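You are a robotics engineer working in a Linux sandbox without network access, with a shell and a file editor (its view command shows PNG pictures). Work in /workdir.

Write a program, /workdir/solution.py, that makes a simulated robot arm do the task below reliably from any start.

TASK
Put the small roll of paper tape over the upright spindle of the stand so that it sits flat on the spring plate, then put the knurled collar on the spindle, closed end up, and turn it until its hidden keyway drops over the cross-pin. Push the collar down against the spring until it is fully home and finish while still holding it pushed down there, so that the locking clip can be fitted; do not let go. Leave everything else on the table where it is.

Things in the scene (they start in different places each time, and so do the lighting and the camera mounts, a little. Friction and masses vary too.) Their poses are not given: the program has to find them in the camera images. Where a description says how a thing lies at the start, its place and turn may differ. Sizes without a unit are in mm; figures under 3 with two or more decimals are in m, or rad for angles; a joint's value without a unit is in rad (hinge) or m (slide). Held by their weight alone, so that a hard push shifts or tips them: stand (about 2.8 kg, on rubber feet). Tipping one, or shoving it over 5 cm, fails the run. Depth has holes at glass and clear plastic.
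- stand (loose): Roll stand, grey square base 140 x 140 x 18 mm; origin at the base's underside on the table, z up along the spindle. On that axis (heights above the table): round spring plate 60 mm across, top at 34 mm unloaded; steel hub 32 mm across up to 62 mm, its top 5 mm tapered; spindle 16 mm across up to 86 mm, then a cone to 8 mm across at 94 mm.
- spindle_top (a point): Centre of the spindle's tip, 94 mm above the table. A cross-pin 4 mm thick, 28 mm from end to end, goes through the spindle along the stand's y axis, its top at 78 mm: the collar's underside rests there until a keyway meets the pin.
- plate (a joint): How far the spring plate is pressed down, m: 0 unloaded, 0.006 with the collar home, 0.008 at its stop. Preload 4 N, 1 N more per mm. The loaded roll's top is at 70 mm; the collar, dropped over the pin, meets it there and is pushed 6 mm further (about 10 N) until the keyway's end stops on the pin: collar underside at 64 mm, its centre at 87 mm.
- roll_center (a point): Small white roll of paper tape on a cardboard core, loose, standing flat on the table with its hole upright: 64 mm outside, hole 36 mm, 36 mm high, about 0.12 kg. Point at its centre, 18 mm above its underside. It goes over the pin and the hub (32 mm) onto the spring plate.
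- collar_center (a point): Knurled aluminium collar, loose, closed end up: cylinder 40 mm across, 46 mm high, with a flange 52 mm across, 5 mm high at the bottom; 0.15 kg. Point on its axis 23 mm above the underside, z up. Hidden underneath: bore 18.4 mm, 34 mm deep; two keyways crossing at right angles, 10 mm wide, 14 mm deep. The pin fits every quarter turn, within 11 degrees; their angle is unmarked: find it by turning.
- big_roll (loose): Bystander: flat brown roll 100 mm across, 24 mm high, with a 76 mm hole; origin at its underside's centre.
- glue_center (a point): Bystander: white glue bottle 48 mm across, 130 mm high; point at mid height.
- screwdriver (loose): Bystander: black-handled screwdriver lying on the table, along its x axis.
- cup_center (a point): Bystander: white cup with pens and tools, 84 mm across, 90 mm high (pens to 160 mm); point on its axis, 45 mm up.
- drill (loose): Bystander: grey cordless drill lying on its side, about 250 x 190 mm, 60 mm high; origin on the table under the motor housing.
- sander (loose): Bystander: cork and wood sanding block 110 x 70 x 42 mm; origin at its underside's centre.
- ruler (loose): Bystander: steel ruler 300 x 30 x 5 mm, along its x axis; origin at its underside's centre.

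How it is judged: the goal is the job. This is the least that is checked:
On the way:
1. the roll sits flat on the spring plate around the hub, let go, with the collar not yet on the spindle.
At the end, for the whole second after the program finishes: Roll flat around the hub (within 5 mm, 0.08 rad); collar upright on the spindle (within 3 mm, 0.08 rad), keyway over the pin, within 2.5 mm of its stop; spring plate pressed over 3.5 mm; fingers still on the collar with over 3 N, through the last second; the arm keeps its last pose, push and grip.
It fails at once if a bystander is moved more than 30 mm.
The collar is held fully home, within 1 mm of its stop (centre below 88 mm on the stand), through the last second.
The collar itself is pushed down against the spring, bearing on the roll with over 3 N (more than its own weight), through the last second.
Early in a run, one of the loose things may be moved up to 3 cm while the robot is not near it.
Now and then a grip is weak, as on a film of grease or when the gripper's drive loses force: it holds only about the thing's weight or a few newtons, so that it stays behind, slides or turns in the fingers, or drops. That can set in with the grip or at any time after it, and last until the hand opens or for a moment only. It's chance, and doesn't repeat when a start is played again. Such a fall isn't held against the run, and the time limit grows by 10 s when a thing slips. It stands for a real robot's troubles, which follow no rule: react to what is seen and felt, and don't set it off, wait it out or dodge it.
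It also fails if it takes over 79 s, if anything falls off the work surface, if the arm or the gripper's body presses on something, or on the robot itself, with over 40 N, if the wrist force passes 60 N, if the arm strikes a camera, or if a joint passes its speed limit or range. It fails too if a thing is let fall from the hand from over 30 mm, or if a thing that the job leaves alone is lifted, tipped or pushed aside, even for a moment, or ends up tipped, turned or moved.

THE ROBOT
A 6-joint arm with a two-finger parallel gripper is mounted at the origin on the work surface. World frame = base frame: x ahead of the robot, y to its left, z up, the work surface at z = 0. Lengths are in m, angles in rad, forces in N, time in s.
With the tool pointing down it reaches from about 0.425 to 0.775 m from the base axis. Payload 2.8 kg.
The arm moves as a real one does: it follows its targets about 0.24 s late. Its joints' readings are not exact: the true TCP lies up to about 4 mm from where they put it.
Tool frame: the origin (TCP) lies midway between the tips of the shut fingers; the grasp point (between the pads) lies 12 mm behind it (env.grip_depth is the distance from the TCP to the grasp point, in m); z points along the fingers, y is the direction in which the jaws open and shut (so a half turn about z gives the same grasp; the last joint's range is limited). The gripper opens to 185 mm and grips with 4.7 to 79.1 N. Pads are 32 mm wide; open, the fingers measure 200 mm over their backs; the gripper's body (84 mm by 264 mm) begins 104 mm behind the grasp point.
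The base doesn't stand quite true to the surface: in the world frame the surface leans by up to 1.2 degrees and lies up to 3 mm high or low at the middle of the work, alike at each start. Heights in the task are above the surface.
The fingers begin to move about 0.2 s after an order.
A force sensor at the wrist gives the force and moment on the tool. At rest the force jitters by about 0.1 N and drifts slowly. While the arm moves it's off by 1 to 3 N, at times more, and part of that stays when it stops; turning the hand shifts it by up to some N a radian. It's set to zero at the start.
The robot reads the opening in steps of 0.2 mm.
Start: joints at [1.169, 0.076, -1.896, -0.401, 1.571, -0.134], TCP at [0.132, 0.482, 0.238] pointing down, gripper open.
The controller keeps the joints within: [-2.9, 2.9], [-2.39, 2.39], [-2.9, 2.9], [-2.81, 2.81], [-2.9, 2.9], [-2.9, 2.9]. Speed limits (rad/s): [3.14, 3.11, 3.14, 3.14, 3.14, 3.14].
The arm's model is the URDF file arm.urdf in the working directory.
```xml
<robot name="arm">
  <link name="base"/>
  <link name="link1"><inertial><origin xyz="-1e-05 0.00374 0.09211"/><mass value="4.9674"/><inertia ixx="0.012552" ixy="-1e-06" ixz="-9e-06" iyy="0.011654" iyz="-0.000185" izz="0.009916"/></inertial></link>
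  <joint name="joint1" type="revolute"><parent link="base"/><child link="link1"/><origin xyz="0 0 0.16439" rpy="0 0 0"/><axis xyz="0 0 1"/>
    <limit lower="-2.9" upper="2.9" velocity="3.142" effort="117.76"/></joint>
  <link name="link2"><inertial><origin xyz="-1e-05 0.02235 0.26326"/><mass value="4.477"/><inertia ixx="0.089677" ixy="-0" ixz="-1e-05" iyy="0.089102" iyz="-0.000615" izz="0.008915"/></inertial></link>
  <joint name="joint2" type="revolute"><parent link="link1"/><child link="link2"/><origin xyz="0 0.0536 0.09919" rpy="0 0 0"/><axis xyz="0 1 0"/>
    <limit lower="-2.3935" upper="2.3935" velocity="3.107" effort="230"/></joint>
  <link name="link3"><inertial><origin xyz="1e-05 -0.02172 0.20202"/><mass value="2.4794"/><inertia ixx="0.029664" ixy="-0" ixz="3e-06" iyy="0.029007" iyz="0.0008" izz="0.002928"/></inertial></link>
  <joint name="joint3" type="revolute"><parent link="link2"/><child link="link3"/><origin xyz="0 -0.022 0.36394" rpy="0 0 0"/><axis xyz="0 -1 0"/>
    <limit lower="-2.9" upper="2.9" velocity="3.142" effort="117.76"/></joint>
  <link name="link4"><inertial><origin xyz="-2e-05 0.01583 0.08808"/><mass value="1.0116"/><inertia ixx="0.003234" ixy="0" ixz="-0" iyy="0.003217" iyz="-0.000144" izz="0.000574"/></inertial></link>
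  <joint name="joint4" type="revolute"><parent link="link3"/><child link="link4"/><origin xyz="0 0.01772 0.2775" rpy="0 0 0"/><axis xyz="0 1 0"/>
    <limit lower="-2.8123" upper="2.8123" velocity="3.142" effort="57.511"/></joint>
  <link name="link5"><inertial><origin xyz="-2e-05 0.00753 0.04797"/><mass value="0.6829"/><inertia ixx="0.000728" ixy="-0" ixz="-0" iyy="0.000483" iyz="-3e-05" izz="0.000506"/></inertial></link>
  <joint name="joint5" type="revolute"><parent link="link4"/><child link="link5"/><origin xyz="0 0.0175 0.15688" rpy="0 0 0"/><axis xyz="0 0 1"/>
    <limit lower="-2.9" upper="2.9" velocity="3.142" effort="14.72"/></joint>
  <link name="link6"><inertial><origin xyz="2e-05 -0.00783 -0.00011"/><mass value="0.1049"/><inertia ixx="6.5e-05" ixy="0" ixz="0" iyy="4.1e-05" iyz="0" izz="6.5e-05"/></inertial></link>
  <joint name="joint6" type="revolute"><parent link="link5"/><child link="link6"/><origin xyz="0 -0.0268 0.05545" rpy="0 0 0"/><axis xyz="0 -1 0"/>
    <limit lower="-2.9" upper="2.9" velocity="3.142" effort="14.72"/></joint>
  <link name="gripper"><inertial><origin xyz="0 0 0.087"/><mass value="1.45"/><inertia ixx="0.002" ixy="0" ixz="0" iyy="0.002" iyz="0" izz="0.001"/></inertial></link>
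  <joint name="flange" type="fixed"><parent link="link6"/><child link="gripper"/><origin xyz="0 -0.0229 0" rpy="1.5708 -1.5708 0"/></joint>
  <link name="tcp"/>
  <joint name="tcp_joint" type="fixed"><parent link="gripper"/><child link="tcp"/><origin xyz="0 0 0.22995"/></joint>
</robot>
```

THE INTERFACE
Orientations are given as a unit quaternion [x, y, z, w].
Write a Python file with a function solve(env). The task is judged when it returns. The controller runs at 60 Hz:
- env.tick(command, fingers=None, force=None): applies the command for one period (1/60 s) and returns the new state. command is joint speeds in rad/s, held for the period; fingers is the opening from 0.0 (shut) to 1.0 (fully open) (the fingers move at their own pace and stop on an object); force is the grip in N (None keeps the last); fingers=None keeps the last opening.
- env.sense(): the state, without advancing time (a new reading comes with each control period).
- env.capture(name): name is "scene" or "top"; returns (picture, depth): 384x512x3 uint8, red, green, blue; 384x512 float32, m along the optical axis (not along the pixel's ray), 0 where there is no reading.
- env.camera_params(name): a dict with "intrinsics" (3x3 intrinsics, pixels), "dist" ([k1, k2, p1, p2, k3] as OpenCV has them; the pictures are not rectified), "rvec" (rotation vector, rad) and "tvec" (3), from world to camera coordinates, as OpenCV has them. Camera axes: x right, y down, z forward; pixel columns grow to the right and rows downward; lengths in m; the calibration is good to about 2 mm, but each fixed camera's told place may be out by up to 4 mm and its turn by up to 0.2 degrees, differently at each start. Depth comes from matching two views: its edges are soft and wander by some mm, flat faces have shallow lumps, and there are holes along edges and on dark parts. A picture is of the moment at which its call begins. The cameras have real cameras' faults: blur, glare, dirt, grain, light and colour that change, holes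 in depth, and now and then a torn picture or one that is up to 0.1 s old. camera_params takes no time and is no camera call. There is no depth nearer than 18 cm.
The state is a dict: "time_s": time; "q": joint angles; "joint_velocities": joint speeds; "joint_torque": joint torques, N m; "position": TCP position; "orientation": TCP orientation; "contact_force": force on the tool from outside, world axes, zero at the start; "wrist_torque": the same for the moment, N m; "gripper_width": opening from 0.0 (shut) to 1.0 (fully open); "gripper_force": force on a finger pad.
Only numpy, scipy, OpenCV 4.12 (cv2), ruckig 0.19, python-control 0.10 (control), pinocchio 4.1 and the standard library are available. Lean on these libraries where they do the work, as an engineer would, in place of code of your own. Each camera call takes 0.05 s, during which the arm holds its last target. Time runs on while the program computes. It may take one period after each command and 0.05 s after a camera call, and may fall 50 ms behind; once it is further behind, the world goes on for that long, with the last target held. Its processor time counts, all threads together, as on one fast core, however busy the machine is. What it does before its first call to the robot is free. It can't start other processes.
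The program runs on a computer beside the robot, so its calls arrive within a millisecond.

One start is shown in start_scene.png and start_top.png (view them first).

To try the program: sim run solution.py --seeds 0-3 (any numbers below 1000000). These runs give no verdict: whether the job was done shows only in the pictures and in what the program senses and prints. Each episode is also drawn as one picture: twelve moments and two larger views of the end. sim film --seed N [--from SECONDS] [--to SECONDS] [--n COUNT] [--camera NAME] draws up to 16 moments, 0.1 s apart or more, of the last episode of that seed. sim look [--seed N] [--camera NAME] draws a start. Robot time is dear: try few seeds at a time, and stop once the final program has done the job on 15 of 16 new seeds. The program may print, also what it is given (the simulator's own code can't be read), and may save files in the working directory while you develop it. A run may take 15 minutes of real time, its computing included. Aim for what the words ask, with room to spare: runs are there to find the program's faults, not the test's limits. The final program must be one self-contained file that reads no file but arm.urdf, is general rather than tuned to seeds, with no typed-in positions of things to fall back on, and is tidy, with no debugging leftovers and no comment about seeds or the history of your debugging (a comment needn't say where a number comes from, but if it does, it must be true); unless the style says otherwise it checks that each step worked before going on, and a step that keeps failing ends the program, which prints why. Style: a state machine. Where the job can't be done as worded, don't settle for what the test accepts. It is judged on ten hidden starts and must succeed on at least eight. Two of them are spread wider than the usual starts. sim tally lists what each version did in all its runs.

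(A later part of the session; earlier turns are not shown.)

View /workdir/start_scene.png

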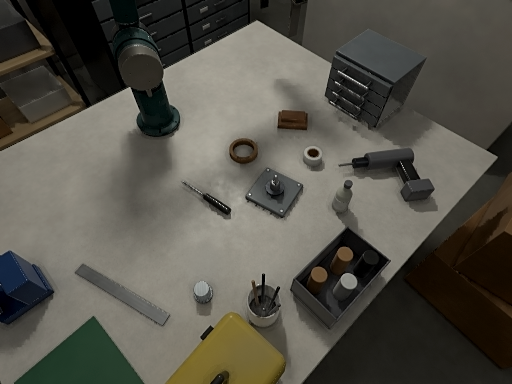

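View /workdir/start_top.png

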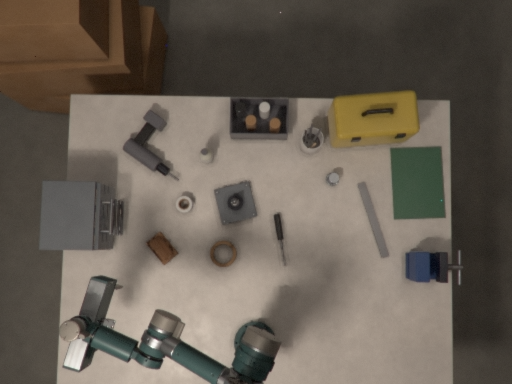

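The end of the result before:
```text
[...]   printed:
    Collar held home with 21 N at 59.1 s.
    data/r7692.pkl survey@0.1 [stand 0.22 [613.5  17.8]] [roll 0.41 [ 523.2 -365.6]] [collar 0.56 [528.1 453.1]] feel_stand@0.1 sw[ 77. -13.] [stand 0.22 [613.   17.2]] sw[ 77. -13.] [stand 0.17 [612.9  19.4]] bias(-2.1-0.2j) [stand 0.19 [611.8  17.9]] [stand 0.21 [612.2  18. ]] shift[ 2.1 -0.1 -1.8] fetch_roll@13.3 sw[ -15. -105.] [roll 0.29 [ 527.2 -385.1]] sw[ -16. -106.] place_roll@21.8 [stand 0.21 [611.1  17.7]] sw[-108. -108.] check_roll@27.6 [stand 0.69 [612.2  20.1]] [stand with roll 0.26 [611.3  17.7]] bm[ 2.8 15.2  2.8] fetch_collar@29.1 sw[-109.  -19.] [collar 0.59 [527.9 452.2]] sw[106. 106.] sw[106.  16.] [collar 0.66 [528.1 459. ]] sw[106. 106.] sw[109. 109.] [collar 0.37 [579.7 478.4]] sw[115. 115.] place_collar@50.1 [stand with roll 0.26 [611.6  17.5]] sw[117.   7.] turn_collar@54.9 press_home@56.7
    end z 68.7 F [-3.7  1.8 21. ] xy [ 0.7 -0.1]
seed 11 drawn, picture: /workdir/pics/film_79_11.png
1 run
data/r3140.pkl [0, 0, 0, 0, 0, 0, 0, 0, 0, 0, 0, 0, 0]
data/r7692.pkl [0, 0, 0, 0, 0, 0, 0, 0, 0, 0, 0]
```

```bash
cd /workdir; sim run solution.py --seeds 3000-3007 | grep -v -e drawn -e printed:
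```

```text
seed 3000: ran (47.94 s, 1.59 s of it while the program computed)
  peaks (forces smoothed over 0.04 s; joint_speed as a share of its limit): {'wrist_N': 20.88, 'joint_speed': 0.51}
    Collar held home with 21 N at 46.6 s.
seed 3001: ran (46.59 s, 1.44 s of it while the program computed)
  peaks (forces smoothed over 0.04 s; joint_speed as a share of its limit): {'wrist_N': 20.35, 'joint_speed': 0.51}
    Collar held home with 21 N at 45.3 s.
seed 3002: ran (47.42 s, 1.55 s of it while the program computed)
  peaks (forces smoothed over 0.04 s; joint_speed as a share of its limit): {'wrist_N': 20.79, 'joint_speed': 0.72}
    Collar held home with 22 N at 46.1 s.
seed 3003: ran (46.61 s, 1.52 s of it while the program computed)
  peaks (forces smoothed over 0.04 s; joint_speed as a share of its limit): {'wrist_N': 20.65, 'joint_speed': 0.54}
    Collar held home with 22 N at 45.3 s.
seed 3004: ran (46.66 s, 1.43 s of it while the program computed)
  peaks (forces smoothed over 0.04 s; joint_speed as a share of its limit): {'wrist_N': 19.12, 'joint_speed': 0.55}
    Collar held home with 20 N at 45.4 s.
seed 3005: ran (46.09 s, 1.57 s of it while the program computed)
  peaks (forces smoothed over 0.04 s; joint_speed as a share of its limit): {'wrist_N': 23.22, 'joint_speed': 0.51}
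    Collar held home with 18 N at 44.8 s.
seed 3006: ran (45.8 s, 1.35 s of it while the program computed)
  peaks (forces smoothed over 0.04 s; joint_speed as a share of its limit): {'wrist_N': 20.03, 'joint_speed': 0.51}
    Collar held home with 21 N at 44.5 s.
seed 3007: ran (44.37 s, 1.37 s of it while the program computed)
  peaks (forces smoothed over 0.04 s; joint_speed as a share of its limit): {'wrist_N': 19.95, 'joint_speed': 0.51}
    Collar held home with 21 N at 43.1 s.
8 run
```

```bash
cd /workdir && sim run solution.py --seeds 3008-3015 | grep -v -e drawn -e printed:
```

```text
seed 3008: ran (45.21 s, 1.36 s of it while the program computed)
  peaks (forces smoothed over 0.04 s; joint_speed as a share of its limit): {'wrist_N': 21.13, 'joint_speed': 0.51}
    Collar held home with 19 N at 43.9 s.
seed 3009: ran (48.69 s, 1.68 s of it while the program computed)
  peaks (forces smoothed over 0.04 s; joint_speed as a share of its limit): {'wrist_N': 20.78, 'joint_speed': 0.51}
    Collar held home with 20 N at 47.4 s.
seed 3010: ran (37.15 s, 2.47 s of it while the program computed)
  peaks (forces smoothed over 0.04 s; joint_speed as a share of its limit): {'wrist_N': 13.41, 'joint_speed': 0.55}
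    32.6 s, FETCH_COLLAR: no upright collar is to be seen
    32.6 s, FETCH_COLLAR: no upright collar is to be seen
    32.6 s, FETCH_COLLAR: no upright collar is to be seen
    35.2 s, FETCH_COLLAR: no upright collar is to be seen
    Giving up: FETCH_COLLAR failed 4 times.
seed 3011: ran (48.03 s, 1.4 s of it while the program computed)
  peaks (forces smoothed over 0.04 s; joint_speed as a share of its limit): {'wrist_N': 19.48, 'joint_speed': 0.51}
    Collar held home with 20 N at 46.7 s.
seed 3012: ran (45.23 s, 1.64 s of it while the program computed)
  peaks (forces smoothed over 0.04 s; joint_speed as a share of its limit): {'wrist_N': 20.88, 'joint_speed': 0.51}
    Collar held home with 20 N at 43.9 s.
seed 3013: ran (49.81 s, 1.66 s of it while the program computed)
  peaks (forces smoothed over 0.04 s; joint_speed as a share of its limit): {'wrist_N': 21.52, 'joint_speed': 0.51}
    5.6 s, FEEL_STAND: the stand has just been moved
    Collar held home with 22 N at 48.5 s.
seed 3014: stopped at 6.51 s: the force at the wrist passed 60 N (6.51 s, 1.02 s of it while the program computed)
  peaks (forces smoothed over 0.04 s; joint_speed as a share of its limit): {'wrist_N': 69.31, 'joint_speed': 0.45}
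seed 3015: ran (45.07 s, 1.85 s of it while the program computed)
  peaks (forces smoothed over 0.04 s; joint_speed as a share of its limit): {'wrist_N': 19.77, 'joint_speed': 0.51}
    Collar held home with 21 N at 43.8 s.
8 run
```

```bash
cd /workdir && ls pics | grep -E '301[04]'; cat solution.py; cat dbg_tail.py
```

```text
film_95_3010.png
film_95_3014.png
"""Load a roll of tape onto a spindle, key the collar over the cross-pin and hold it home.

The parts are found by fitting their known shapes to the oblique camera's depth image.  Camera and arm
disagree by more than the parts' clearances, so the rest is done by touch: the fingers feel out the
hub and the spring plate, and centre each part in the hand by gripping it from two directions.

Poses are (x, y, z, yaw) of the TCP in the table's frame, the tool square to the table.  Units are SI.
"""
from collections import Counter, deque
from dataclasses import dataclass
from enum import Enum, auto
from itertools import product

import cv2
import numpy as np
import pinocchio as pin
import ruckig
from scipy.spatial.transform import Rotation

DT = 1 / 60
MAX_OPENING = 0.185
LIGHT_GRIP, FIRM_GRIP = 4.7, 20.0
MAX_FAILURES = 4

# Turns of the hand in degrees, best first: between two pinches of the hub, between two grips on a part,
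# and in search of the keyway.
PINCH_TURNS, CENTRING_TURNS, KEY_TURNS = (90, 75, 60, 45, 30), (90, 75, 60, 45, 30, 0), (110, 90, 70)

HUB_WIDTH = 0.032
PLATE_TOP, HUB_TOP, PIN_TOP, SPINDLE_TOP = 0.034, 0.062, 0.078, 0.094
COLLAR_HOME, FLANGE_TOP = 0.064, 0.005
TIPS_ON_PIN = PIN_TOP + FLANGE_TOP          # TCP heights with the fingertips on the collar's flange
TIPS_AT_HOME = COLLAR_HOME + FLANGE_TOP
KEYED = TIPS_ON_PIN - 0.004                 # a height reached only with the keyway over the pin
PEN_TOP = 0.160
HOVER = 0.145                               # a part held by its very top still clears the spindle
INSERT_PUSH, TURN_PUSH, HOME_PUSH = 10.0, 9.0, 20.0


@dataclass(frozen=True)
class Shape:
    """Coaxial tubes (outer radius, hole radius, top) on an optional square base (half side, top)."""
    name: str
    tubes: tuple
    base: tuple = ()

    @property
    def top(self):
        return max(tube[2] for tube in self.tubes)

    @property
    def core(self):
        return Shape(self.name, self.tubes)

    @property
    def radius(self):
        return self.base[0] * np.sqrt(2) if self.base else max(tube[0] for tube in self.tubes)


@dataclass(frozen=True)
class Part:
    """A shape and how it is picked up: its width, the opening to approach with, the fingertips' height."""
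    shape: Shape
    width: float
    opening: float
    grip_height: float


@dataclass(frozen=True)
class Box:
    """An upright box fixed to the hand; heights are above the TCP."""
    half_x: float
    half_y: float
    bottom: float
    top: float
    centre_x: float = 0.0

    def corners(self, pose):
        x, y, z = np.transpose(list(product((-self.half_x, self.half_x), (-self.half_y, self.half_y),
                                            (self.bottom, self.top))))
        return np.c_[np.c_[x + self.centre_x, y] @ hand_axes(pose[3]), z] + pose[:3]

    def gaps(self, points, pose):
        """Horizontal distance of each point from the box."""
        local = (points[:, :2] - pose[:2]) @ hand_axes(pose[3]).T - (self.centre_x, 0)
        return np.hypot(*np.maximum(np.abs(local) - (self.half_x, self.half_y), 0).T)


STAND = Shape("stand", ((0.030, 0, PLATE_TOP), (0.016, 0, 0.060), (0.008, 0, 0.090)), (0.070, 0.018))
LOADED = Shape("stand with roll", STAND.tubes + ((0.032, 0.018, 0.070),), STAND.base)
CAPPED = Shape("stand with collar", LOADED.tubes + ((0.026, 0, 0.079), (0.020, 0, 0.120)), STAND.base)
SURROUNDINGS = Shape("place where the part was", ((0.080, 0, 0.046),))
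ROLL = Part(Shape("roll", ((0.032, 0.018, 0.036),)), 0.064, 0.084, 0.012)
COLLAR = Part(Shape("collar", ((0.026, 0, FLANGE_TOP), (0.020, 0, 0.046))), 0.040, 0.062, 0.010)


class Fault(Exception):
    """A step did not work."""


class Lost(Fault):
    """The part is no longer between the fingers."""

    def __init__(self, part):
        super().__init__(f"the {part.shape.name} slipped out of the fingers")
        self.part = part


def jaw_axis(yaw):
    return np.array([np.sin(yaw), -np.cos(yaw)])


def hand_axes(yaw):
    return np.array([[np.cos(yaw), np.sin(yaw)], jaw_axis(yaw)])


def within_wrist_range(xy, yaw):
    bearing = np.arctan2(xy[1], xy[0])
    return np.clip(yaw, bearing - 2.65, bearing + 2.65)


def hand_boxes(opening, hang=0.0):
    """Fingertips, finger roots, body, the bracket on its side, the wrist, and any part hanging below."""
    boxes = [Box(0.016, opening / 2 + 0.008, 0.0, 0.040), Box(0.020, opening / 2 + 0.018, 0.040, 0.116),
             Box(0.042, 0.132, 0.116, 0.235), Box(0.030, 0.025, 0.116, 0.160, centre_x=-0.030),
             Box(0.055, 0.055, 0.235, 0.380)]
    return boxes + [Box(0.032, 0.032, -hang, 0.040)] if hang else boxes


class Camera:
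    """The depth camera; it gives images of height above the table and fits shapes to them."""

    BLUR = 1.4          # softness of depth edges, pixels
    GOOD_FIT = 0.7

    def __init__(self, env, name):
        self.env, self.name = env, name
        self.params = env.camera_params(name)
        self.picture = None     # colours of the latest frames
        self.focal = self.params["intrinsics"][0, 0]
        rows, cols = np.mgrid[:384, :512].astype(np.float32)
        flat = cv2.undistortPoints(np.dstack([cols, rows]).reshape(-1, 1, 2),
                                   self.params["intrinsics"], self.params["dist"])
        turn = cv2.Rodrigues(self.params["rvec"])[0]
        rays = np.dstack([flat.reshape(384, 512, 2), np.ones((384, 512))]) @ turn
        eye = -turn.T @ np.ravel(self.params["tvec"])
        self.table = self.fit_table(eye + rays * self.depth(3)[..., None])
        self.eye = self.table.actInv(eye)
        self.rays = (rays @ self.table.rotation).astype(np.float32)
        # A pixel's ray passes height h at ground + h * slope.
        self.slope = self.rays[..., :2] / self.rays[..., 2:]
        self.ground = (self.eye[:2] - self.slope * self.eye[2]).astype(np.float32)

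    @staticmethod
    def fit_table(points):
        points = points[::2, ::2].reshape(-1, 3)
        x, y, z = points.T
        points = points[(x > 0.15) & (np.hypot(x, y) < 0.85) & (np.abs(z) < 0.035)]
        design = np.c_[points[:, :2], np.ones(len(points))]
        keep = np.ones(len(points), bool)
        for tolerance in (0.015, 0.010, 0.007, 0.005, 0.005):
            plane = np.linalg.lstsq(design[keep], points[keep, 2], rcond=None)[0]
            keep = np.abs(points[:, 2] - design @ plane) < tolerance
        turn = Rotation.align_vectors([[-plane[0], -plane[1], 1]], [[0, 0, 1]])[0].as_matrix()
        return pin.SE3(turn, np.array([0, 0, plane[2]]))

    def depth(self, frames):
        """Median of each pixel's readings; NaN where there is none."""
        pictures, depths = zip(*(self.env.capture(self.name) for _ in range(frames)))
        self.picture = np.sum(pictures, axis=0, dtype=np.float32)
        stack = np.sort(depths, axis=0)
        count = (stack > 0).sum(0)
        middle = frames - 1 - np.array([count // 2, np.maximum(count - 1, 0) // 2])
        return np.where(count > 0, np.take_along_axis(stack, middle, 0).mean(0), np.nan)

    def heights(self, frames=4):
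        return (self.eye[2] + self.rays[..., 2] * self.depth(frames)).astype(np.float32)

    def points(self, heights, keep, window=np.s_[:]):
        return np.c_[self.ground[window][keep] + self.slope[window][keep] * heights[keep, None], heights[keep]]

    def pixels(self, points):
        p = self.params
        world = np.atleast_2d(points) @ self.table.rotation.T + self.table.translation
        return cv2.projectPoints(world, p["rvec"], p["tvec"], p["intrinsics"], p["dist"])[0].reshape(-1, 2)

    def window(self, shape, pose):
        """The image region around a shape, or None if the shape is not wholly in the picture."""
        extents = [(shape.radius, 0)] + [(tube[0], tube[2]) for tube in shape.tubes]
        px = self.pixels([[pose[0] + dx, pose[1] + dy, z] for r, z in extents for dx in (-r, r) for dy in (-r, r)])
        (u0, v0), (u1, v1) = (px.min(0) - 4).astype(int), (px.max(0) + 6).astype(int)
        return np.s_[v0:v1, u0:u1] if min(u0, v0) >= 0 and u1 <= 512 and v1 <= 384 else None

    def render(self, shape, pose, window, fine=2):
        """The heights the camera would report in the window for a shape at (x, y, yaw)."""
        gx, gy = cv2.split(cv2.resize(self.ground[window], None, fx=fine, fy=fine) - np.float32(pose[:2]))
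        sx, sy = cv2.split(cv2.resize(self.slope[window], None, fx=fine, fy=fine))
        lean = sx * sx + sy * sy + 1e-9
        nearest = -(gx * sx + gy * sy) / lean       # height at which a ray is nearest to the axis
        miss = (gx + nearest * sx) ** 2 + (gy + nearest * sy) ** 2
        image = np.zeros_like(lean)
        for outer, inner, top in shape.tubes:
            half = np.sqrt(np.maximum(outer ** 2 - miss, 0) / lean)
            hit = np.where((half > 0) & (nearest - half < top), np.minimum(nearest + half, top), 0)
            if inner:
                half = np.sqrt(np.maximum(inner ** 2 - miss, 0) / lean)
                hit = np.where(np.abs(top - nearest) < half, nearest - half, hit)
            image = np.maximum(image, hit)
        if shape.base:
            half_side, low, high = shape.base[0], 0.0, shape.base[1]
            for angle in (pose[2], pose[2] + np.pi / 2):
                c, s = float(np.cos(angle)), float(np.sin(angle))
                start, rate = gx * c + gy * s, sx * c + sy * s + 1e-9
                ends = (-half_side - start) / rate, (half_side - start) / rate
                low, high = np.maximum(low, np.minimum(*ends)), np.minimum(high, np.maximum(*ends))
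            image = np.maximum(image, np.where(high >= low, high, 0))
        image = cv2.resize(image, None, fx=1 / fine, fy=1 / fine, interpolation=cv2.INTER_AREA)
        return cv2.GaussianBlur(image, (0, 0), self.BLUR)

    def best_match(self, heights, shapes, pose):
        """Which of some shapes has the tubes seen at a pose, and the mean difference in height."""
        window = self.window(shapes[-1], pose)
        core = self.outline(shapes[-1].core, pose)[window] & np.isfinite(heights[window])
        if not core.any():
            return None, np.inf
        errors = [np.abs(self.render(shape, pose, window) - heights[window])[core].mean() for shape in shapes]
        return shapes[np.argmin(errors)], min(errors)

    def expected(self, shape, pose):
        """A whole image of heights with nothing in it but the shape."""
        image = np.zeros(self.ground.shape[:2], np.float32)
        window = self.window(shape, pose)
        if window is not None:
            image[window] = self.render(shape, pose, window)
        return image

    def outline(self, shape, pose):
        """Mask of the pixels that a shape touches, soft edges included."""
        return cv2.dilate(self.expected(shape, pose), np.ones((5, 5))) > 0.002

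    def sharpen(self, heights):
        """Undo the slope that soft depth leaves behind every far edge."""
        distance = np.linalg.norm(self.ground - np.float32(self.eye[:2]), axis=2)
        rise = sum(a * b for a, b in zip(np.gradient(heights), np.gradient(distance)))
        high = cv2.dilate(np.nan_to_num(heights, nan=-1.0), np.ones((5, 5)))
        low = cv2.erode(np.nan_to_num(heights, nan=1.0), np.ones((5, 5)))
        return np.where((rise < 0) & (high - low > 0.012), np.where(2 * heights > high + low, high, low), heights)

    def fit(self, heights, shape, guess):
        """Refine a pose by robust Gauss-Newton steps; returns (misfit, pose)."""
        window = self.window(shape, guess)
        if window is None:
            return np.inf, guess
        seen, outline = heights[window], self.outline(shape, guess)[window]
        valid = outline & np.isfinite(seen)
        if valid.sum() < 0.5 * outline.sum():
            return np.inf, guess
        spots, seen = self.points(seen, valid, window)[:, :2], seen[valid]

        def residual(pose):
            return (self.render(shape, pose, window)[valid] - seen) / 0.005

        def others(pose, r):
            """Pixels that show some other thing, standing next to the shape or in front of it."""
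            return (r < -1.5) & (np.linalg.norm(spots - pose[:2], axis=1) > shape.radius + 0.004)

        def misfit(pose):
            r = residual(pose)
            return float(np.where(others(pose, r), 0.9, np.log1p(r * r)).mean())

        turns = np.radians([0, -15, 15] if shape.base else [0])
        pose = min((np.add(guess, [0, 0, turn]) for turn in turns), key=misfit)
        nudges = np.diag([0.0015, 0.0015, 0.03])[:3 if shape.base else 2]
        for _ in range(10):
            r = residual(pose)
            jacobian = np.transpose([(residual(pose + d) - residual(pose - d)) / (2 * d.sum()) for d in nudges])
            weight = ~others(pose, r) / np.sqrt(1 + r * r / 4)
            step = np.linalg.lstsq(jacobian * weight[:, None], r * weight, rcond=None)[0]
            pose[:len(step)] -= step
            if np.abs(step[:2]).max() < 1e-4:
                break
        return misfit(pose), pose

    def find(self, heights, shape, near=None):
        """Best (misfit, pose) of a shape within some centimetres of `near`, or anywhere in reach."""
        if near is None:
            grid = product(np.arange(0.15, 0.9, 0.09), np.arange(-0.72, 0.73, 0.09))
            seeds = [xy for xy in grid if 0.33 < np.hypot(*xy) < 0.84]
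        else:
            seeds = [near[:2]]
        hole = np.isnan(heights)
        filled = np.clip(np.nan_to_num(heights), -0.01, shape.top + 0.015)
        around = cv2.blur(filled, (5, 5)) / np.maximum(cv2.blur(np.float32(~hole), (5, 5)), 0.01)
        filled = np.where(hole, around, filled)
        matches = [match for xy in seeds for match in self.match(filled, shape, xy)]
        guesses, most = [], 2 if shape.base else 12
        for _, guess in sorted(matches, key=lambda match: match[0]):
            if len(guesses) < most and all(np.linalg.norm((guess - other)[:2]) > 0.02 for other in guesses):
                guesses.append(guess)
        if near is not None and not shape.base:
            guesses.append(near)
        poses = [self.fit(heights, shape, guess)[1] for guess in guesses]
        fits = [self.fit(heights, shape, pose) for pose in poses if shape.base or self.colourless(heights, shape, pose)]
        return min(fits, key=lambda fit: fit[0], default=(np.inf, None))

    def colourless(self, heights, shape, pose):
        """Whether the top of a shape is white or grey, taking the table around it for neutral."""
        outer, inner, top = shape.tubes[-1]
        ring = (outer + inner) / 2 * jaw_axis(np.arange(12) * np.pi / 6).T + pose[:2]
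        u, v = np.clip(self.pixels(np.c_[ring, np.full(12, top)]).round(), 0, (511, 383)).astype(int).T
        around = np.s_[max(v[0] - 40, 0):v[0] + 40, max(u[0] - 40, 0):u[0] + 40]
        table = self.picture[around][np.abs(heights[around]) < 0.005]
        if not len(table):
            return False
        tints = [np.median(rgb / (rgb.sum(1, keepdims=True) + 1), axis=0) for rgb in (self.picture[v, u], table)]
< truncated lines 318-763 >
...         arm.move_z(height)
        arm.move([*goal[:2], max(height, goal[2]), goal[3]], speed=0.3 if arm.held else 0.45)
        if height > goal[2] + 0.002:
            here = max(self.space.safe_height(arm.target, arm.target), goal[2])
            arm.move_z(here)

    def look_again(self, shape, pose):
        """Take a new look at a shape; its old image must not linger as an obstacle if it has moved."""
        self.arm.settle(0.01)
        self.space.forget(shape, pose)
        return self.space.look()

    def view(self, shape, pose, yaw):
        """Come close to a shape and look at it."""
        self.travel(self.space.viewpoint(shape, pose, yaw))
        return self.look_again(shape, pose)

    def locate(self, heights, shape, near=None):
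        misfit, pose = self.camera.find(heights, shape, near)
        if misfit > Camera.GOOD_FIT:
            if near is None:
                raise Fault(f"no upright {shape.name} is to be seen")
            return self.locate(heights, shape)
        return pose

    def track_stand(self, pose):
        """Follow the camera where it shows that the stand has moved, but not within its own scatter."""
        trust = np.clip((np.linalg.norm((pose - self.stand)[:2]) - 0.0015) / 0.004, 0, 1)
        self.stand = np.r_[self.stand[:2] + trust * (pose - self.stand)[:2], pose[2]]

    def descend(self, z):
        """Bring the open fingers down around something."""
        self.arm.settle(0.004)
        self.arm.move_z(z, speed=0.12, accel=0.6, limit=8.0)
        self.arm.settle(0.002)

    def on_spindle(self, shapes):
        """Which of the shapes the stand now has."""
        heights = self.view(shapes[-1], self.stand, self.arm.target[3])
        misfit, pose = min((self.camera.find(heights, shape, self.stand) for shape in shapes), key=lambda fit: fit[0])
        if misfit > Camera.GOOD_FIT:
            raise Fault("the stand is not to be seen where it was")
        self.track_stand(pose)
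        shape, error = self.camera.best_match(heights, shapes, pose)
        if error > 0.007:
            raise Fault("something lies askew on the stand")
        return shape

    def grasp(self, part, force):
        width = self.arm.close(force)
        if abs(width - part.width) > 0.003:
            raise Fault(f"the fingers shut to {width * 1000:.0f} mm on the {part.shape.name}")

    def inspect(self, part):
        """Look at a part from close by, the hand already turned as it will probably grip."""
        pose = self.seen[part]
        yaw, _ = self.space.sweep(part.shape, pose, part.grip_height, part.opening, CENTRING_TURNS, least=0)
        misfit, found = self.camera.find(self.view(part.shape, pose, yaw), part.shape, pose)
        if misfit > Camera.GOOD_FIT:
            self.travel(self.space.viewpoint(SURROUNDINGS, pose, yaw))
            found = self.locate(self.look_again(part.shape, pose), part.shape)
        self.seen[part] = found

    def draw_clear(self, part):
        """Pinch a part by its top, above its neighbours, and move it away from them just off the table."""
        arm, pose, z = self.arm, self.seen[part], part.shape.top - 0.012
        yaw, _ = self.space.sweep(part.shape, pose, z, part.opening, (0,), least=0.001)
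        goal = self.space.way_out(part, np.r_[pose[:2], z, yaw])
        self.travel([*pose[:2], HOVER, yaw])
        self.descend(z)
        self.grasp(part, FIRM_GRIP)
        self.space.forget(part.shape, pose)
        arm.move_z(z + 0.004, speed=0.03)
        arm.move([*goal, z + 0.004, yaw], speed=0.06, accel=0.3, limit=8.0)
        arm.move_z(z + 0.001, speed=0.03)
        arm.open(part.opening)
        self.seen[part] = np.r_[goal, 0]

    def fetch(self, part):
        """Pick a part up, first centring it with a light grip from another direction where there is room."""
        arm, shape = self.arm, part.shape
        if arm.held:
            return
        arm.open(part.opening)
        self.inspect(part)
        for _ in range(2):
            if not self.space.hemmed_in(part, self.seen[part]):
                break
            self.draw_clear(part)
            self.inspect(part)
        xy = self.seen[part][:2]
        first, last = self.space.sweep(shape, self.seen[part], part.grip_height, part.opening, CENTRING_TURNS)
        self.travel([*xy, HOVER, first])
        self.descend(part.grip_height)
        if last != first:
            self.grasp(part, LIGHT_GRIP)
            arm.open(part.opening)
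            arm.move([*xy, part.grip_height, last], limit=9.0)
            arm.settle()
        self.grasp(part, FIRM_GRIP)
        arm.held = part
        self.space.forget(shape, self.seen[part])
        arm.move_z(HOVER, speed=0.2, accel=0.6)

    def carry_to_stand(self, shape, z, spans, attempt):
        """Bring the held part over the spindle, a little to one side if it has jammed before."""
        arm = self.arm
        if not self.space.in_sight(shape, self.stand):
            yaw, _ = self.space.sweep(shape, self.stand, z, arm.held.opening, spans, least=0)
            self.travel(self.space.viewpoint(shape, self.stand, yaw))
        self.track_stand(self.locate(self.look_again(shape, self.stand), shape, self.stand))
        first, last = self.space.sweep(shape, self.stand, z, arm.held.opening, spans)
        aside = 0.003 * jaw_axis(2 * np.pi * attempt / 3) if attempt else 0
        self.travel([*(self.stand[:2] + aside), HOVER, first])
        arm.settle()
        arm.tare()
        return last

    # States

    def survey(self):
        heights = self.space.look()
        self.stand = self.locate(heights, STAND)
        self.seen = {part: self.locate(heights, part.shape) for part in (ROLL, COLLAR)}
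        return State.FEEL_STAND

    def feel_stand(self):
        """Pinch the hub from two directions and touch the plate, to tie the arm's frame to the camera's."""
        arm, z, opening = self.arm, 0.045, 0.068
        arm.open(opening)
        yaw, _ = self.space.sweep(STAND, self.stand, PLATE_TOP, opening, PINCH_TURNS, least=0)
        self.stand = self.locate(self.view(STAND, self.stand, yaw), STAND, self.stand)
        yaws = self.space.sweep(STAND, self.stand, PLATE_TOP, opening, PINCH_TURNS)
        centre, along = self.stand[:2], []
        self.travel([*centre, HOVER, yaws[0]])
        arm.move_z(SPINDLE_TOP + 0.02)
        misfit, pose = self.camera.find(self.look_again(STAND, self.stand), STAND, self.stand)
        if misfit < Camera.GOOD_FIT and np.linalg.norm(pose[:2] - centre) > 0.007:
            self.stand = pose
            raise Fault("the stand has just been moved")
        self.descend(z)
        for yaw in yaws:
            if along:
                arm.open(opening)
                arm.calibrating_turn(yaw)
            arm.tare()
            # An off-centre hub stalls the fingers early, and its push on the wrist tells on which side.
            spare = arm.close(LIGHT_GRIP) - HUB_WIDTH
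            push = arm.force[:2] @ jaw_axis(yaw)
            if spare < -0.002 or (spare > 0.002 and abs(push) < 3):
                raise Fault("the fingers did not find the hub")
            along.append(arm.pose[:2] @ jaw_axis(yaw) + np.sign(push) * max(spare, 0) / 2)
        centre = np.linalg.solve([jaw_axis(yaw) for yaw in yaws], along)
        arm.open(max(0.044, arm.width + 0.004))
        arm.move([*centre, z, yaws[1]])
        arm.open(0.044)
        arm.tare()
        plate = arm.lower(PLATE_TOP - 0.012, 0.015, 2.5)
        if plate is None:
            raise Fault("the fingers did not find the spring plate")
        # A pinch can slide the stand a little, so the camera's side of the comparison is taken afterwards.
        before = self.stand
        glance = self.locate(self.view(STAND, before, yaws[1]), STAND, before)
        self.stand = self.locate(self.look_again(STAND, glance), STAND, glance)
        for other, allowed in ((glance[:2], 0.004), (before[:2], 0.011), (centre, 0.014)):
            if np.linalg.norm(self.stand[:2] - other) > allowed:
                raise Fault("the stand has moved since it was felt")
        arm.shift_frame(np.r_[centre - self.stand[:2], plate - PLATE_TOP])
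        return State.FETCH_ROLL

    def fetch_roll(self):
        self.fetch(ROLL)
        return State.PLACE_ROLL

    def place_roll(self):
        arm, seated = self.arm, PLATE_TOP + ROLL.grip_height
        self.carry_to_stand(STAND, seated, (0,), self.failures[State.PLACE_ROLL])
        arm.move_z(SPINDLE_TOP + ROLL.grip_height + 0.01, speed=0.12, accel=0.6, limit=9.0)
        if arm.insert(seated + 0.006, 0.030, INSERT_PUSH):
            arm.insert(seated, 0.015, INSERT_PUSH)
        # A roll that has slid in the fingers meets the plate early, but not as early as it would the hub.
        if arm.pose[2] > HUB_TOP + ROLL.grip_height - 0.007:
            raise Fault("the roll caught on the pin or the hub")
        arm.open(ROLL.opening)
        return State.CHECK_ROLL

    def check_roll(self):
        return State.FETCH_COLLAR if self.on_spindle((STAND, LOADED)) is LOADED else State.FETCH_ROLL

    def fetch_collar(self):
        self.fetch(COLLAR)
        return State.PLACE_COLLAR

    def place_collar(self):
        arm, on_pin = self.arm, PIN_TOP + COLLAR.grip_height
        jams = self.failures[State.PLACE_COLLAR] + self.failures[State.SEAT_COLLAR]
        self.turn_end = self.carry_to_stand(LOADED, TIPS_AT_HOME, KEY_TURNS, jams)
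        if not jams:        # otherwise the collar may hang low in the fingers: feel the whole way down
            arm.move_z(SPINDLE_TOP + COLLAR.grip_height + 0.012, speed=0.12, accel=0.6, limit=9.0)
        return State.TURN_COLLAR if arm.insert(on_pin + 0.004, 0.025, INSERT_PUSH) else State.SEAT_COLLAR

    def find_collar(self):
        """After a slip, the collar is either on the spindle or on the table."""
        return State.REGRIP_COLLAR if self.on_spindle((LOADED, CAPPED)) is CAPPED else State.FETCH_COLLAR

    def regrip_collar(self):
        """Take a fresh hold of the collar on the spindle."""
        arm = self.arm
        first, self.turn_end = self.space.sweep(CAPPED, self.stand, TIPS_AT_HOME, COLLAR.opening, KEY_TURNS)
        z = TIPS_ON_PIN + 0.004
        if arm.held:        # ease off the pin or the spring first
            arm.move_z(max(arm.pose[2] + 0.001, TIPS_AT_HOME + 0.007), speed=0.05, limit=30.0)
            arm.settle()
        arm.open(COLLAR.opening)
        if np.linalg.norm(arm.target[:2] - self.stand[:2]) > 0.01:
            self.travel([*self.stand[:2], HOVER, first])
            self.descend(z)
        else:
            arm.move_z(z)
            arm.move([*self.stand[:2], z, first])
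            arm.settle()
        arm.tare()
        self.grasp(COLLAR, FIRM_GRIP)
        arm.held = COLLAR
        return State.SEAT_COLLAR

    def seat_collar(self):
        """Slide a light grip down the collar until the fingertips bear on its flange."""
        arm = self.arm
        arm.grip = LIGHT_GRIP
        arm.lower(KEYED, 0.012, 15.0)
        arm.grip = FIRM_GRIP
        if arm.pose[2] > TIPS_ON_PIN + 0.008:
            raise Fault("the collar caught on the spindle's tip")
        return State.TURN_COLLAR

    def turn_collar(self):
        """Turn while the pin bears the push; sink when it does not, until the keyway is over the pin."""
        arm = self.arm
        direction = np.sign(self.turn_end - arm.target[3])
        keyed = KEYED
        for _ in range(round(8.0 / DT)):
            if arm.pose[2] < keyed:
                return State.PRESS_HOME
            if direction * (self.turn_end - arm.pose[3]) < 0:
                break
            on_pin = arm.force[2] > 0.6 * TURN_PUSH
            if on_pin:
                keyed = max(keyed, arm.pose[2] - 0.004)
            arm.press(TURN_PUSH, 0.6 * direction * (on_pin and abs(arm.moment[2]) < 0.35))
        raise Fault("the keyway did not drop over the pin")

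    def press_home(self):
        """Push through the spring onto the stop, and make sure that height, push and grip stay put.

        The grip is light at first, so that the fingertips slide onto the flange: the push then does not
        depend on friction, and the TCP's height is the collar's.
        """
        arm = self.arm
        arm.grip = LIGHT_GRIP
        arm.lower(TIPS_AT_HOME + 0.001, 0.008, HOME_PUSH)
        heights = deque(maxlen=round(0.8 / DT))
        for _ in range(round(4.0 / DT)):
            arm.press(HOME_PUSH)
            pushing = arm.force[2] > HOME_PUSH - 4
            if pushing:
                arm.grip = FIRM_GRIP
            if pushing and arm.state["gripper_force"] > 0.75 * FIRM_GRIP:
                heights.append(arm.pose[2])
            else:
                heights.clear()
            if len(heights) == heights.maxlen and np.ptp(heights) < 0.0003:
                short = arm.pose[2] - TIPS_AT_HOME
                if not -0.0018 < short < 0.0007:
                    raise Fault(f"the collar stopped {short * 1000:+.1f} mm from home")
                return State.DONE
        raise Fault("the push on the collar did not settle")


def solve(env):
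    Job(env).run()


# ---- development logging ----
import pickle as _pk, os as _os
_log=[];_looks=[];_tag=['']
_step=Arm.step
def _s(s,target,lead=False):
    try:_step(s,target,lead)
    finally:_log.append((_tag[0],np.r_[s.state['time_s'],s.target,s.pose,s.force,s.moment,s.width*1e3,s.state['gripper_force'],s.opening*1e3,s.q_goal,s.state['q']]))
Arm.step=_s
def _wrap(n):
    f=getattr(Job,n)
    def g(s):
        _tag[0]=n;_ev.append('%s@%.1f'%(n,s.arm.state['time_s']));return f(s)
    setattr(Job,n,g)
_ev=[]
for _n in State:
    if hasattr(Job,_n.name.lower()):_wrap(_n.name.lower())
_find=Camera.find
def _f(s,h,shape,near=None):
    r=_find(s,h,shape,near);_ev.append('[%s %.2f %s]'%(shape.name,r[0],None if r[1] is None else np.round(r[1][:2]*1e3,1)));return r
Camera.find=_f
_look=Workspace.look
def _l(s):
    h=_look(s);_looks.append((s.arm.state['time_s'],h.astype(np.float16)));return h
Workspace.look=_l
_sw=Workspace.sweep
def _w(s,*a,**k):
    r=_sw(s,*a,**k);_ev.append('sw%s'%np.degrees(r).round());return r
Workspace.sweep=_w
_sh=Arm.shift_frame
def _h(s,o):
    _ev.append('shift%s'%np.round(o*1e3,1));_sh(s,o)
Arm.shift_frame=_h
def solve(env):
    j=Job(env)
    try:j.run()
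    finally:
        n='data/r%04d.pkl'%(int(abs(np.ravel(j.camera.params['tvec'])[0])*1e7)%10000)
        print(n,' '.join(_ev));print('end z %.1f'%(j.arm.pose[2]*1e3),'F',j.arm.force.round(1),'xy',np.round((j.arm.pose[:2]-j.stand[:2])*1e3,1))
        _pk.dump((_log,_looks,j.camera.params),open(n,'wb'))
_bm=Camera.best_match
def _b(s,h,shapes,pose):
    _ev.append('bm%s'%np.round([_bm(s,h,shapes,pose)[1]*1e3]+[_bm(s,h,(x,),pose)[1]*1e3 for x in shapes],1));return _bm(s,h,shapes,pose)
Camera.best_match=_b
_ct=Arm.calibrating_turn
def _c(s,y):
    _ct(s,y);_ev.append('bias%s'%np.round(s.turning_bias,1))
Arm.calibrating_turn=_c
```

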